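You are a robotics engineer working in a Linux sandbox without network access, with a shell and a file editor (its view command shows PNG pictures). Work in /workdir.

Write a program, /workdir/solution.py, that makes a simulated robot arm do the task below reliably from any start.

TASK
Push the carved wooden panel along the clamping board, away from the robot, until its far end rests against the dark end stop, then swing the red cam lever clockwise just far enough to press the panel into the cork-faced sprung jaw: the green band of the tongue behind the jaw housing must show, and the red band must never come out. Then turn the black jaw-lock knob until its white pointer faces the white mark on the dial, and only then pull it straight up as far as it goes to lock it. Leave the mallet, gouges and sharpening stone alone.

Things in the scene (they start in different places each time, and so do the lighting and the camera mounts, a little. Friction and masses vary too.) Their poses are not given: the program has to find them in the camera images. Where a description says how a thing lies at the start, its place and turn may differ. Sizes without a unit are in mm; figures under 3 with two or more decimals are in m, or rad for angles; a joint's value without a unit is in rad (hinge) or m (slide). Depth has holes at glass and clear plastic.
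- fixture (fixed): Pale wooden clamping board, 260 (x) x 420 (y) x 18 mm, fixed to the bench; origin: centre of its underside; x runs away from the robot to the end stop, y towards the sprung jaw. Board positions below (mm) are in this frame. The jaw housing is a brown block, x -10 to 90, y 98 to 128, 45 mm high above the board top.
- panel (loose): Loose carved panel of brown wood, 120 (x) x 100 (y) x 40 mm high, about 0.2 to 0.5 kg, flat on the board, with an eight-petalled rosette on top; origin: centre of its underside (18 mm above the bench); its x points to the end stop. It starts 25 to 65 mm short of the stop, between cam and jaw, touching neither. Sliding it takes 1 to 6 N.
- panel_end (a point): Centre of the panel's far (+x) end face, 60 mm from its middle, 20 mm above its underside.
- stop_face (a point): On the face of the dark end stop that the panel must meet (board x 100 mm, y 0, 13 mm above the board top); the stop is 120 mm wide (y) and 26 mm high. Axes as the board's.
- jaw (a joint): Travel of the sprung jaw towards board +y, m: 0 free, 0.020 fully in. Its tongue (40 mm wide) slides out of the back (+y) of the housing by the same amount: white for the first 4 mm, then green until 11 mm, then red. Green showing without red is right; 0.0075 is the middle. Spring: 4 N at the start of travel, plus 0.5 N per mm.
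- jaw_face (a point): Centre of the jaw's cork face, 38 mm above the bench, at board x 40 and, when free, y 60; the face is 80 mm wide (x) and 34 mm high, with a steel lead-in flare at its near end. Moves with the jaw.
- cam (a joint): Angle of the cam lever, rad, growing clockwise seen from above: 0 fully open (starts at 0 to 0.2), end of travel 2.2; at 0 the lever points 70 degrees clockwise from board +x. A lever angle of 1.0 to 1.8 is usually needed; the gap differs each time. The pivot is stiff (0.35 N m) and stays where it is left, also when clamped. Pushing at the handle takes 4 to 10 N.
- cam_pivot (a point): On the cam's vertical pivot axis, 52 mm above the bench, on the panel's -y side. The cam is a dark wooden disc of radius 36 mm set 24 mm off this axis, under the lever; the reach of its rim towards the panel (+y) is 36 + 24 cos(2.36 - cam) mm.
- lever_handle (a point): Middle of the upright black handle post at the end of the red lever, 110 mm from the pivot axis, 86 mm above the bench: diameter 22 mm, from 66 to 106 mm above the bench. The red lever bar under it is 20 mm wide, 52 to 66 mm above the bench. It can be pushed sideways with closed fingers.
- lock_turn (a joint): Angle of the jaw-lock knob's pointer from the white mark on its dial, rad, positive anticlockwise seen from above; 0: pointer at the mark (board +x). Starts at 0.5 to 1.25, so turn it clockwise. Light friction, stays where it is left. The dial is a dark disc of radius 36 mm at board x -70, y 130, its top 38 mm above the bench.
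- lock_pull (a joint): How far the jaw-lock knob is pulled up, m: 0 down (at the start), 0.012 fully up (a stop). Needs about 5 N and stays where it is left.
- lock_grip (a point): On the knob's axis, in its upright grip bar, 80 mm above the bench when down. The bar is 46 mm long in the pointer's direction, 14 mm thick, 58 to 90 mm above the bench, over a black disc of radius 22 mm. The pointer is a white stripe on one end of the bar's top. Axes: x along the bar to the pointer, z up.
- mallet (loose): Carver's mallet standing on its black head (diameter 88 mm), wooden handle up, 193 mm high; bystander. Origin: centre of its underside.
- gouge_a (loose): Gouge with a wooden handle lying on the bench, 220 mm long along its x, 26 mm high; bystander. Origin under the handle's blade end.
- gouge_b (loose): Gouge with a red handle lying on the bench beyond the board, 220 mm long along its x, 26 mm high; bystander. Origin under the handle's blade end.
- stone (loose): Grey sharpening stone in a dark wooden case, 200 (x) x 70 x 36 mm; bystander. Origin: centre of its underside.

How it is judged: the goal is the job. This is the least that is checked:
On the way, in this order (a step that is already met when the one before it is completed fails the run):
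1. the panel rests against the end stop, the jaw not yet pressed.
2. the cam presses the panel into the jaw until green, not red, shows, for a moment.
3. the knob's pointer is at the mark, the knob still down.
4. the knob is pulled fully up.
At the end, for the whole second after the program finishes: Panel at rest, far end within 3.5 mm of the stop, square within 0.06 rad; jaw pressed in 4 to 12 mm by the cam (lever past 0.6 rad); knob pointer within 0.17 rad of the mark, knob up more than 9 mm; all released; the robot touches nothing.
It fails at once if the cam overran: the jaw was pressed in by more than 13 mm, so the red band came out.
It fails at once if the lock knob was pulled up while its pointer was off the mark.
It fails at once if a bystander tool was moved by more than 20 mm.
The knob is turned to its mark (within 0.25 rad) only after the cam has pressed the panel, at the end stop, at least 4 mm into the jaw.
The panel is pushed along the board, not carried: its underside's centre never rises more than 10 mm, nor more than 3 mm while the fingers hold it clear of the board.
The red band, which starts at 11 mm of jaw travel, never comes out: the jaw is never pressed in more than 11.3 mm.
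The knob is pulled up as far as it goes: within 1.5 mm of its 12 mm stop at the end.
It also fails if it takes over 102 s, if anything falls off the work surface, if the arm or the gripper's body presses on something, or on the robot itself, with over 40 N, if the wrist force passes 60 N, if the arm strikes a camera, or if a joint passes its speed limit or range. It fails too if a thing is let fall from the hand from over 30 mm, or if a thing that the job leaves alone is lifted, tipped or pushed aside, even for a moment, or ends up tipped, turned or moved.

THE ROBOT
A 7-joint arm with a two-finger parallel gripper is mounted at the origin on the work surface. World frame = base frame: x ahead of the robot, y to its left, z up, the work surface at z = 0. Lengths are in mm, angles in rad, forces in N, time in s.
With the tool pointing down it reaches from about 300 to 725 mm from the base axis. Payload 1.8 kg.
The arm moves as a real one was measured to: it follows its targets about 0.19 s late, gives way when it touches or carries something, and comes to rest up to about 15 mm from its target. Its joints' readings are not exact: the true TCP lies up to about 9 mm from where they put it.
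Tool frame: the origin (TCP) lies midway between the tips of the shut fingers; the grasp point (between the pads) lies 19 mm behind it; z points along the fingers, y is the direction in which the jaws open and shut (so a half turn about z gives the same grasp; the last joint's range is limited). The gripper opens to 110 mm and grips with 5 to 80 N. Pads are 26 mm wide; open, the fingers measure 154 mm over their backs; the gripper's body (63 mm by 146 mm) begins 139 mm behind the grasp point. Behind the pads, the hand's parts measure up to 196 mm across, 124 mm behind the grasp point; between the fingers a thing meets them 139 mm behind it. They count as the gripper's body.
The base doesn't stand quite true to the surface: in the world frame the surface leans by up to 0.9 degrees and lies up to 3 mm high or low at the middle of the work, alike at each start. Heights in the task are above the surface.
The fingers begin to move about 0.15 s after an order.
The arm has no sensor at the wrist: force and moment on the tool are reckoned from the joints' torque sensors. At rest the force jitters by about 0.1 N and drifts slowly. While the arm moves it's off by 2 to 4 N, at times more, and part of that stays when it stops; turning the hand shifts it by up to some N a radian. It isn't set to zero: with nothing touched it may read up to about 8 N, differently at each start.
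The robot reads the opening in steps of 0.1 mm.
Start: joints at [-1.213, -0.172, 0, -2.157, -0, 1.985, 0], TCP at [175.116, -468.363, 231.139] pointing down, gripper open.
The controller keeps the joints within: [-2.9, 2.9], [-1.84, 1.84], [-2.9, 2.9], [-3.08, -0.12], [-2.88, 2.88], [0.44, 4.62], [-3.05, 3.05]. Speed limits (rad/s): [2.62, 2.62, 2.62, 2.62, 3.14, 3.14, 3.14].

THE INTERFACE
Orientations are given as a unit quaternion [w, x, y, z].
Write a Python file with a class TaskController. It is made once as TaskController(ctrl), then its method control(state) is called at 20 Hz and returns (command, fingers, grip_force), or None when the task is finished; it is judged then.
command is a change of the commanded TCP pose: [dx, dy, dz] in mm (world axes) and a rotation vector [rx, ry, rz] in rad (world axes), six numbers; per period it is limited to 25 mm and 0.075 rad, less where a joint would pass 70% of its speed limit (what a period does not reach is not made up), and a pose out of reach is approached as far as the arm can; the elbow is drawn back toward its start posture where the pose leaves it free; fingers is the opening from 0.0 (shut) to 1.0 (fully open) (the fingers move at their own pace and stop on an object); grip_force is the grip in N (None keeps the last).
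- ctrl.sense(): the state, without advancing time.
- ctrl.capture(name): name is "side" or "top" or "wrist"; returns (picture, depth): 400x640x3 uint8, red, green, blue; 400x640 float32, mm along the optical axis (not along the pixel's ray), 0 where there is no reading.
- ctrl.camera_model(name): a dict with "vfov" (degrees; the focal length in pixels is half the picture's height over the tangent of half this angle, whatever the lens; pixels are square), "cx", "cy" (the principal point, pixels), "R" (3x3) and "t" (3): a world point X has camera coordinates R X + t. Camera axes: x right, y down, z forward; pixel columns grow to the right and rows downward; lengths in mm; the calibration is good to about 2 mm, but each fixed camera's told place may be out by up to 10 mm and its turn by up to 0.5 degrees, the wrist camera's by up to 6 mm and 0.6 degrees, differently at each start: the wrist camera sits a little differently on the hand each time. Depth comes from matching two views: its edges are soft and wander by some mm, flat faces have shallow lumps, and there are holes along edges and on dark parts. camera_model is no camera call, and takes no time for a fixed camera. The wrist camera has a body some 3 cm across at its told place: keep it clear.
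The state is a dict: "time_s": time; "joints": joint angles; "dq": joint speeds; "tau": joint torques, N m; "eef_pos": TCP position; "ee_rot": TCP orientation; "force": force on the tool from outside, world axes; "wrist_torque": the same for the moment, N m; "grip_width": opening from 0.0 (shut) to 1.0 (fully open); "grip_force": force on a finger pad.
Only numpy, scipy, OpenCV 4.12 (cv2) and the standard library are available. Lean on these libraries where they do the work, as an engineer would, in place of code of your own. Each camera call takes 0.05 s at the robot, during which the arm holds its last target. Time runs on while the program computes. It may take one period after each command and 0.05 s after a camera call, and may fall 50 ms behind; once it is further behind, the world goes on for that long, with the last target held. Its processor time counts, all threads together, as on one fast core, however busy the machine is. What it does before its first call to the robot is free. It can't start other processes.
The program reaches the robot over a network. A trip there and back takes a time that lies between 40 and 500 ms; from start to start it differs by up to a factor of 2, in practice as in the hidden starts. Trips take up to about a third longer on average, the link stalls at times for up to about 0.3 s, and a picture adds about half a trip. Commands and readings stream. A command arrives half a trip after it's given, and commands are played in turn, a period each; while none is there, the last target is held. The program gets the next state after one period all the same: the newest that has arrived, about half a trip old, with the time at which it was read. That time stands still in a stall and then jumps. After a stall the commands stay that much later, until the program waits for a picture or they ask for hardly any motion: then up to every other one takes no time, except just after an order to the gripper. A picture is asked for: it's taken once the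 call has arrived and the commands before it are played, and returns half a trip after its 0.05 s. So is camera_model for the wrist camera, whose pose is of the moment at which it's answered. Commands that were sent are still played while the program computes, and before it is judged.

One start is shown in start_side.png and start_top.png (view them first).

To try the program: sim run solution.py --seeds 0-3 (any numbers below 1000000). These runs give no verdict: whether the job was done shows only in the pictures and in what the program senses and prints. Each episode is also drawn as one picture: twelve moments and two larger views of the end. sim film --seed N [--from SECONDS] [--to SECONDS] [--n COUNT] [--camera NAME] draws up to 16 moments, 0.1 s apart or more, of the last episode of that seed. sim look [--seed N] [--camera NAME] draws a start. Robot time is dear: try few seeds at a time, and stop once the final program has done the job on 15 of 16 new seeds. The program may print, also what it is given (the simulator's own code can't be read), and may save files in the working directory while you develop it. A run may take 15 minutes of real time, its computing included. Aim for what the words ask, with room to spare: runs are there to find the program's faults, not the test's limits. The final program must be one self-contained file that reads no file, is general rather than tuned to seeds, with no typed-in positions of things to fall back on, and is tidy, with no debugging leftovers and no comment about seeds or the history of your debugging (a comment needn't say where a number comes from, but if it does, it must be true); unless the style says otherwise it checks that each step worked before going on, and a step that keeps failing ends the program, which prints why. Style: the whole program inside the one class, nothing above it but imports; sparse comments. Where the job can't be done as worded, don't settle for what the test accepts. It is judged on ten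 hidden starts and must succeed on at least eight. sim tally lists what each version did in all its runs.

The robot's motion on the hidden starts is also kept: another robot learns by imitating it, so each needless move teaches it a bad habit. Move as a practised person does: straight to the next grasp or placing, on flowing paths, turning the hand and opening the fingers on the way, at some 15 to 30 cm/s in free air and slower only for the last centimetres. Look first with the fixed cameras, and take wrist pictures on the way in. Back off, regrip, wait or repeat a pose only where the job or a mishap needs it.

View /workdir/start_side.png

View /workdir/start_top.png

```bash
cd /workdir; ls -la; sim --help; sim run --help; sim film --help; sim look --help; nproc; python3 -c "import cv2,scipy,matplotlib;print(1)"
```

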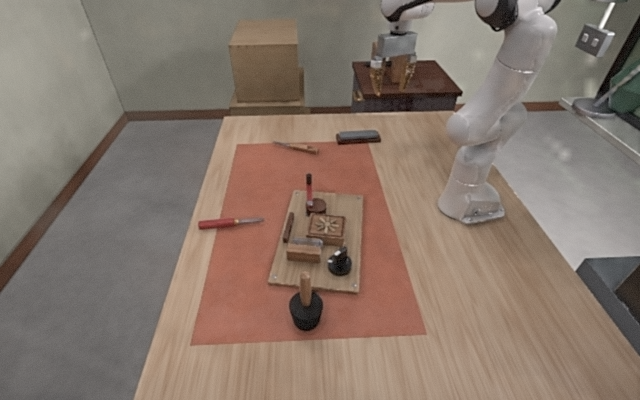

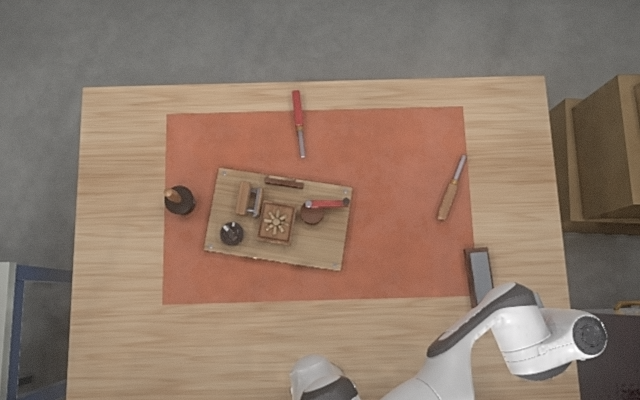

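```text
total 672
drwxr-xr-x  3 agent agent   4096 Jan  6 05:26 .
drwxr-xr-x 23 root  root    4096 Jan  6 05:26 ..
drwxr-xr-x  2 agent agent   4096 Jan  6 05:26 pics
-rw-r--r--  1 agent agent 339116 Jan  1  1970 start_side.png
-rw-r--r--  1 agent agent 333012 Jan  1  1970 start_top.png
usage: sim [-h] {run,look,film,tally} ...

positional arguments:
  {run,look,film,tally}

options:
  -h, --help            show this help message and exit
usage: sim run [-h] [--seeds SEEDS] [--film] program

positional arguments:
  program

options:
  -h, --help     show this help message and exit
  --seeds SEEDS
  --film
usage: sim film [-h] [--seed SEED] [--from START] [--to STOP] [--n N]
                [--camera CAMERA]

options:
  -h, --help       show this help message and exit
  --seed SEED
  --from START
  --to STOP
  --n N
  --camera CAMERA
usage: sim look [-h] [--seed SEED] [--camera CAMERA]

options:
  -h, --help       show this help message and exit
  --seed SEED
  --camera CAMERA
4
Traceback (most recent call last):
  File "<string>", line 1, in <module>
    import cv2,scipy,matplotlib;print(1)
    ^^^^^^^^^^^^^^^^^^^^^^^^^^^
ModuleNotFoundError: No module named 'matplotlib'
```

```bash
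cd /workdir; mkdir -p dev data; cat > dev/grab.py <<'E'
import numpy as np, pickle, time, os
class TaskController:
    def __init__(s, ctrl):
        s.c=ctrl
    def control(s, st):
        d={'st':st}
        for n in ('top','side','wrist'):
            t=s.c.sense()['time_s']
            d[n]=(s.c.capture(n), s.c.camera_model(n))
            print(n,t,s.c.sense()['time_s'],d[n][1])
        print(st)
        k=len([f for f in os.listdir('/workdir/data') if f.startswith('g')])
        pickle.dump(d,open('/workdir/data/g%d_%d.pkl'%(k,int(time.time()*1000)%100000),'wb'))
        return None
E
time sim run dev/grab.py --seeds 0-5; ls data pics
```

```text
seed 0: ran (2.2 s)
  peaks (forces smoothed over 0.04 s; joint_speed as a share of its limit): {'wrist_N': 0.09, 'joint_speed': 0.0}
  printed:
    top 0.0 0.1833 {'vfov': 41.1616312547799, 'cx': 314.85735248048786, 'cy': 199.81032885112432, 'R': array([[-1.01458644e-02, -9.99948529e-01, -2.79753600e-05],
           [-9.81021704e-01,  9.95924297e-03, -1.93642012e-01],
           [ 1.93632324e-01, -1.93722115e-03, -9.81072255e-01]]), 't': array([  18.90537534,  543.00650705, 1524.247959  ])}
    side 0.1833 0.4417 {'vfov': 59.89025627872278, 'cx': 314.65306545760313, 'cy': 200.4513739712817, 'R': array([[-0.99986119,  0.01618586,  0.00395087],
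           [ 0.00752115,  0.65007918, -0.75982925],
           [-0.01486687, -0.75969407, -0.65011068]]), 't': array([ 536.87590866,   40.72864465, 1209.55844568])}
    wrist 0.4417 0.8417 {'vfov': 60.099719013056045, 'cx': 322.614712053528, 'cy': 193.49242350064176, 'R': array([[-9.36456055e-01, -3.50784912e-01, -5.81138318e-05],
           [-3.41890903e-01,  9.12675498e-01,  2.23906332e-01],
           [-7.84899237e-02,  2.09698309e-01, -9.74610667e-01]]), 't': array([-15.5679344 , 459.55672598, 571.56352113])}
    {'time_s': 0.0, 'joints': array([-1.21300406e+00, -1.72509042e-01,  3.00288024e-04, -2.15577798e+00,
           -1.37150494e-07,  1.98525929e+00,  1.92622709e-05]), 'dq': array([-2.56198666e-03, -7.92073794e-04, -2.39597582e-03,  4.86088265e-04,
            1.30822083e-03,  3.74376926e-03,  2.06054659e-05]), 'tau': array([ -1.941898  , -29.00697087,  -2.15105453,  27.32803746,
             0.34636666,   3.37510923,   0.11626038]), 'eef_pos': array([ 175.44495846, -468.84130367,  231.99163769]), 'ee_rot': array([ 5.88346541e-04,  8.21725308e-01, -5.69882906e-01,  8.03046836e-04]), 'force': array([ 2.10255577,  2.43826406, -3.98184525]), 'wrist_torque': array([ 0.38472696, -0.15555005,  0.1066637 ]), 'grip_force': 0.0, 'grip_width': 0.9995294117647058}
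seed 1: ran (2.38 s)
  peaks (forces smoothed over 0.04 s; joint_speed as a share of its limit): {'wrist_N': 0.09, 'joint_speed': 0.0}
  printed:
    top 0.0 0.2167 {'vfov': 41.1616312547799, 'cx': 314.85735248048786, 'cy': 199.81032885112432, 'R': array([[-0.0195798 , -0.99976902, -0.00886216],
           [-0.97963705,  0.02095554, -0.19968003],
           [ 0.19981962,  0.00477201, -0.97982108]]), 't': array([  47.07042023,  533.15441964, 1542.33918294])}
    side 0.2167 0.5083 {'vfov': 59.89025627872278, 'cx': 314.65306545760313, 'cy': 200.4513739712817, 'R': array([[-0.99829479,  0.04992824, -0.03024365],
           [ 0.05552917,  0.65248436, -0.75576496],
           [-0.0180005 , -0.75615563, -0.65414421]]), 't': array([ 533.27402749,   10.88361267, 1231.70890092])}
    wrist 0.5083 0.9833 {'vfov': 60.099719013056045, 'cx': 322.614712053528, 'cy': 193.49242350064176, 'R': array([[-9.36455976e-01, -3.50785122e-01, -5.81918423e-05],
           [-3.41891125e-01,  9.12675417e-01,  2.23906324e-01],
           [-7.84898970e-02,  2.09698310e-01, -9.74610668e-01]]), 't': array([-15.57203445, 459.55646972, 571.5627184 ])}
    {'time_s': 0.0, 'joints': array([-1.21299166e+00, -1.72497676e-01,  2.82990889e-04, -2.15579033e+00,
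            3.36655454e-06,  1.98529210e+00, -5.25323408e-06]), 'dq': array([-0.00219034,  0.00015179,  0.00245294,  0.00268476,  0.00162725,
            0.00181461,  0.00074874]), 'tau': array([ 2.53944576e-01, -2.78956146e+01,  6.38868381e-02,  2.47594037e+01,
            8.20143111e-01,  2.29984143e+00, -2.08920340e-02]), 'eef_pos': array([ 175.44575016, -468.84635389,  231.98301116]), 'ee_rot': array([ 5.88410317e-04,  8.21730567e-01, -5.69875316e-01,  8.08536177e-04]), 'force': array([-0.07972894, -3.46727708, -1.05760677]), 'wrist_torque': array([-0.00275757,  0.00136403, -0.02560013]), 'grip_force': 0.0, 'grip_width': 0.9995294117647058}
seed 2: ran (2.48 s)
  peaks (forces smoothed over 0.04 s; joint_speed as a share of its limit): {'wrist_N': 0.09, 'joint_speed': 0.0}
  printed:
    top 0.0 0.275 {'vfov': 41.1616312547799, 'cx': 314.85735248048786, 'cy': 199.81032885112432, 'R': array([[ 0.01345097, -0.99970985,  0.01998236],
           [-0.97985581, -0.01716084, -0.19896758],
           [ 0.19925276, -0.01690353, -0.97980233]]), 't': array([   7.92947451,  549.87428715, 1550.16073758])}
    side 0.275 0.575 {'vfov': 59.89025627872278, 'cx': 314.65306545760313, 'cy': 200.4513739712817, 'R': array([[-0.99987441,  0.00550731, -0.0148602 ],
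           [ 0.01480525,  0.65910001, -0.75190956],
           [ 0.00565336, -0.75203514, -0.65909877]]), 't': array([ 558.59456436,   36.99650809, 1238.62151774])}
    wrist 0.575 1.1 {'vfov': 60.099719013056045, 'cx': 322.614712053528, 'cy': 193.49242350064176, 'R': array([[-9.36455979e-01, -3.50785114e-01, -5.81924157e-05],
           [-3.41891097e-01,  9.12675365e-01,  2.23906577e-01],
           [-7.84899834e-02,  2.09698548e-01, -9.74610610e-01]]), 't': array([-15.56765828, 459.56124959, 571.55864275])}
    {'time_s': 0.0, 'joints': array([-1.21297497e+00, -1.72497251e-01,  2.90968019e-04, -2.15577914e+00,
           -1.01276502e-05,  1.98530205e+00,  3.01264669e-06]), 'dq': array([ 1.56385291e-03,  1.16582561e-03,  1.23196068e-03, -1.36676340e-03,
            1.31350586e-03,  5.17804567e-04, -3.68871200e-05]), 'tau': array([-2.97718159e-01, -2.88115904e+01, -4.59805583e-01,  2.65399473e+01,
            4.92354172e-01,  2.83228172e+00,  2.40060768e-02]), 'eef_pos': array([ 175.45642307, -468.85110798,  231.98898011]), 'ee_rot': array([ 5.99938966e-04,  8.21736744e-01, -5.69866389e-01,  8.13145879e-04]), 'force': array([-0.1715327 , -0.38165638, -3.72124404]), 'wrist_torque': array([ 0.09123259, -0.28046742,  0.02276006]), 'grip_force': 0.0, 'grip_width': 0.9995294117647058}
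seed 3: ran (2.4 s)
  peaks (forces smoothed over 0.04 s; joint_speed as a share of its limit): {'wrist_N': 0.09, 'joint_speed': 0.0}
  printed:
    top 0.0 0.225 {'vfov': 41.1616312547799, 'cx': 314.85735248048786, 'cy': 199.81032885112432, 'R': array([[ 2.33006241e-02, -9.99728271e-01, -6.81988970e-04],
           [-9.84370447e-01, -2.28235552e-02, -1.74625052e-01],
           [ 1.74562036e-01,  4.74020247e-03, -9.84634768e-01]]), 't': array([  22.47297743,  523.55812793, 1560.89250003])}
    side 0.225 0.5167 {'vfov': 59.89025627872278, 'cx': 314.65306545760313, 'cy': 200.4513739712817, 'R': array([[-0.99975967,  0.01977972, -0.00945359],
           [ 0.0197386 ,  0.62452329, -0.78075671],
           [-0.00953916, -0.78075567, -0.62476362]]), 't': array([ 523.46998155,   58.49322599, 1227.4011001 ])}
    wrist 0.5167 1.0167 {'vfov': 60.099719013056045, 'cx': 322.614712053528, 'cy': 193.49242350064176, 'R': array([[-9.36456015e-01, -3.50785017e-01, -5.80912342e-05],
           [-3.41890992e-01,  9.12675439e-01,  2.23906436e-01],
           [-7.84900046e-02,  2.09698390e-01, -9.74610642e-01]]), 't': array([-15.56722678, 459.55667326, 571.56368735])}
    {'time_s': 0.0, 'joints': array([-1.21298700e+00, -1.72499483e-01,  2.78579942e-04, -2.15578055e+00,
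            2.00597240e-05,  1.98528556e+00,  6.92367659e-06]), 'dq': array([ 2.37211881e-04,  1.66742583e-03, -7.92682632e-04, -7.75016350e-04,
            8.21871687e-05, -1.66095430e-03, -3.68321540e-04]), 'tau': array([ -1.31160895, -26.03210807,  -1.54374939,  24.05687005,
             0.57114245,   2.37813489,   0.07294037]), 'eef_pos': array([ 175.45113043, -468.84655968,  231.98796741]), 'ee_rot': array([ 5.83253243e-04,  8.21725275e-01, -5.69882942e-01,  8.15186778e-04]), 'force': array([1.49832145, 0.75231998, 1.62113933]), 'wrist_torque': array([-0.01800489, -0.11108196,  0.06041515]), 'grip_force': 0.0, 'grip_width': 0.9995294117647058}
seed 4: ran (2.16 s)
  peaks (forces smoothed over 0.04 s; joint_speed as a share of its limit): {'wrist_N': 0.09, 'joint_speed': 0.0}
  printed:
    top 0.0 0.1917 {'vfov': 41.1616312547799, 'cx': 314.85735248048786, 'cy': 199.81032885112432, 'R': array([[ 0.00932027, -0.99990757, -0.00989821],
           [-0.97965174, -0.00714592, -0.20057766],
           [ 0.20048839,  0.01156623, -0.9796278 ]]), 't': array([  28.85280089,  537.46165356, 1543.10688845])}
    side 0.1917 0.4583 {'vfov': 59.89025627872278, 'cx': 314.65306545760313, 'cy': 200.4513739712817, 'R': array([[-0.99759018,  0.0690004 , -0.00726546],
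           [ 0.05110996,  0.66001407, -0.74951264],
           [-0.04692136, -0.74807779, -0.66195016]]), 't': array([ 513.95631717,   30.58173247, 1236.18164538])}
    wrist 0.4583 0.7917 {'vfov': 60.099719013056045, 'cx': 322.614712053528, 'cy': 193.49242350064176, 'R': array([[-9.36456108e-01, -3.50784769e-01, -5.82790049e-05],
           [-3.41890799e-01,  9.12675538e-01,  2.23906328e-01],
           [-7.84897398e-02,  2.09698374e-01, -9.74610667e-01]]), 't': array([-15.57537414, 459.55545166, 571.562919  ])}
    {'time_s': 0.0, 'joints': array([-1.21298874e+00, -1.72497153e-01,  2.87465614e-04, -2.15577060e+00,
            5.95382223e-06,  1.98528472e+00, -1.99916113e-05]), 'dq': array([-0.00075529, -0.00086812, -0.00145792,  0.00108549,  0.00105694,
           -0.00062366, -0.00037491]), 'tau': array([  1.71204947, -27.38438678,   1.45611685,  25.47546104,
             1.73409232,   2.75542997,   0.20741728]), 'eef_pos': array([ 175.45183118, -468.85026061,  231.99143599]), 'ee_rot': array([ 5.91123899e-04,  8.21736554e-01, -5.69866672e-01,  8.13847428e-04]), 'force': array([-4.58900509, -1.07366876, -0.99157233]), 'wrist_torque': array([-0.18964603,  0.64792588,  0.21702525]), 'grip_force': 0.0, 'grip_width': 0.9995294117647058}
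seed 5: ran (2.19 s)
  peaks (forces smoothed over 0.04 s; joint_speed as a share of its limit): {'wrist_N': 0.09, 'joint_speed': 0.0}
  printed:
    top 0.0 0.1167 {'vfov': 41.1616312547799, 'cx': 314.85735248048786, 'cy': 199.81032885112432, 'R': array([[-0.01890094, -0.99976198,  0.01089711],
           [-0.9812918 ,  0.01646096, -0.19182135],
           [ 0.19159632, -0.01431884, -0.98136936]]), 't': array([  25.82123604,  530.90398895, 1535.82343227])}
    side 0.1167 0.5083 {'vfov': 59.89025627872278, 'cx': 314.65306545760313, 'cy': 200.4513739712817, 'R': array([[-0.99865723,  0.0367816 , -0.03648072],
           [ 0.05160313,  0.64422869, -0.76309011],
           [-0.00456574, -0.76394798, -0.64526168]]), 't': array([ 531.5955349 ,   35.55901336, 1225.72839609])}
    wrist 0.5083 0.8333 {'vfov': 60.099719013056045, 'cx': 322.614712053528, 'cy': 193.49242350064176, 'R': array([[-9.36456055e-01, -3.50784912e-01, -5.81138318e-05],
           [-3.41890903e-01,  9.12675498e-01,  2.23906332e-01],
           [-7.84899237e-02,  2.09698309e-01, -9.74610667e-01]]), 't': array([-15.56459924, 459.56135852, 571.55942258])}
    {'time_s': 0.0, 'joints': array([-1.21298606e+00, -1.72510305e-01,  2.84240557e-04, -2.15579946e+00,
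            8.30997617e-06,  1.98526913e+00, -2.37482141e-05]), 'dq': array([-0.00126704, -0.00199238,  0.00048173,  0.00044647,  0.00120246,
           -0.00332001, -0.00184845]), 'tau': array([  0.39248959, -26.82575007,   0.11327268,  23.92698649,
             1.08033853,   1.5351684 ,  -0.28547107]), 'eef_pos': array([ 175.44652331, -468.8347308 ,  231.98297053]), 'ee_rot': array([ 5.81096658e-04,  8.21737225e-01, -5.69865733e-01,  8.01760688e-04]), 'force': array([-0.10881475, -2.62528224, -0.75441404]), 'wrist_torque': array([-0.92448837,  0.1252333 , -0.29300118]), 'grip_force': 0.0, 'grip_width': 0.9995294117647058}
6 run
data:
g0_32556.pkl
g1_32566.pkl
g2_32656.pkl
g3_32697.pkl
g4_35728.pkl
g5_35813.pkl

pics:

real	0m7.273s
user	0m0.030s
sys	0m0.004s
```

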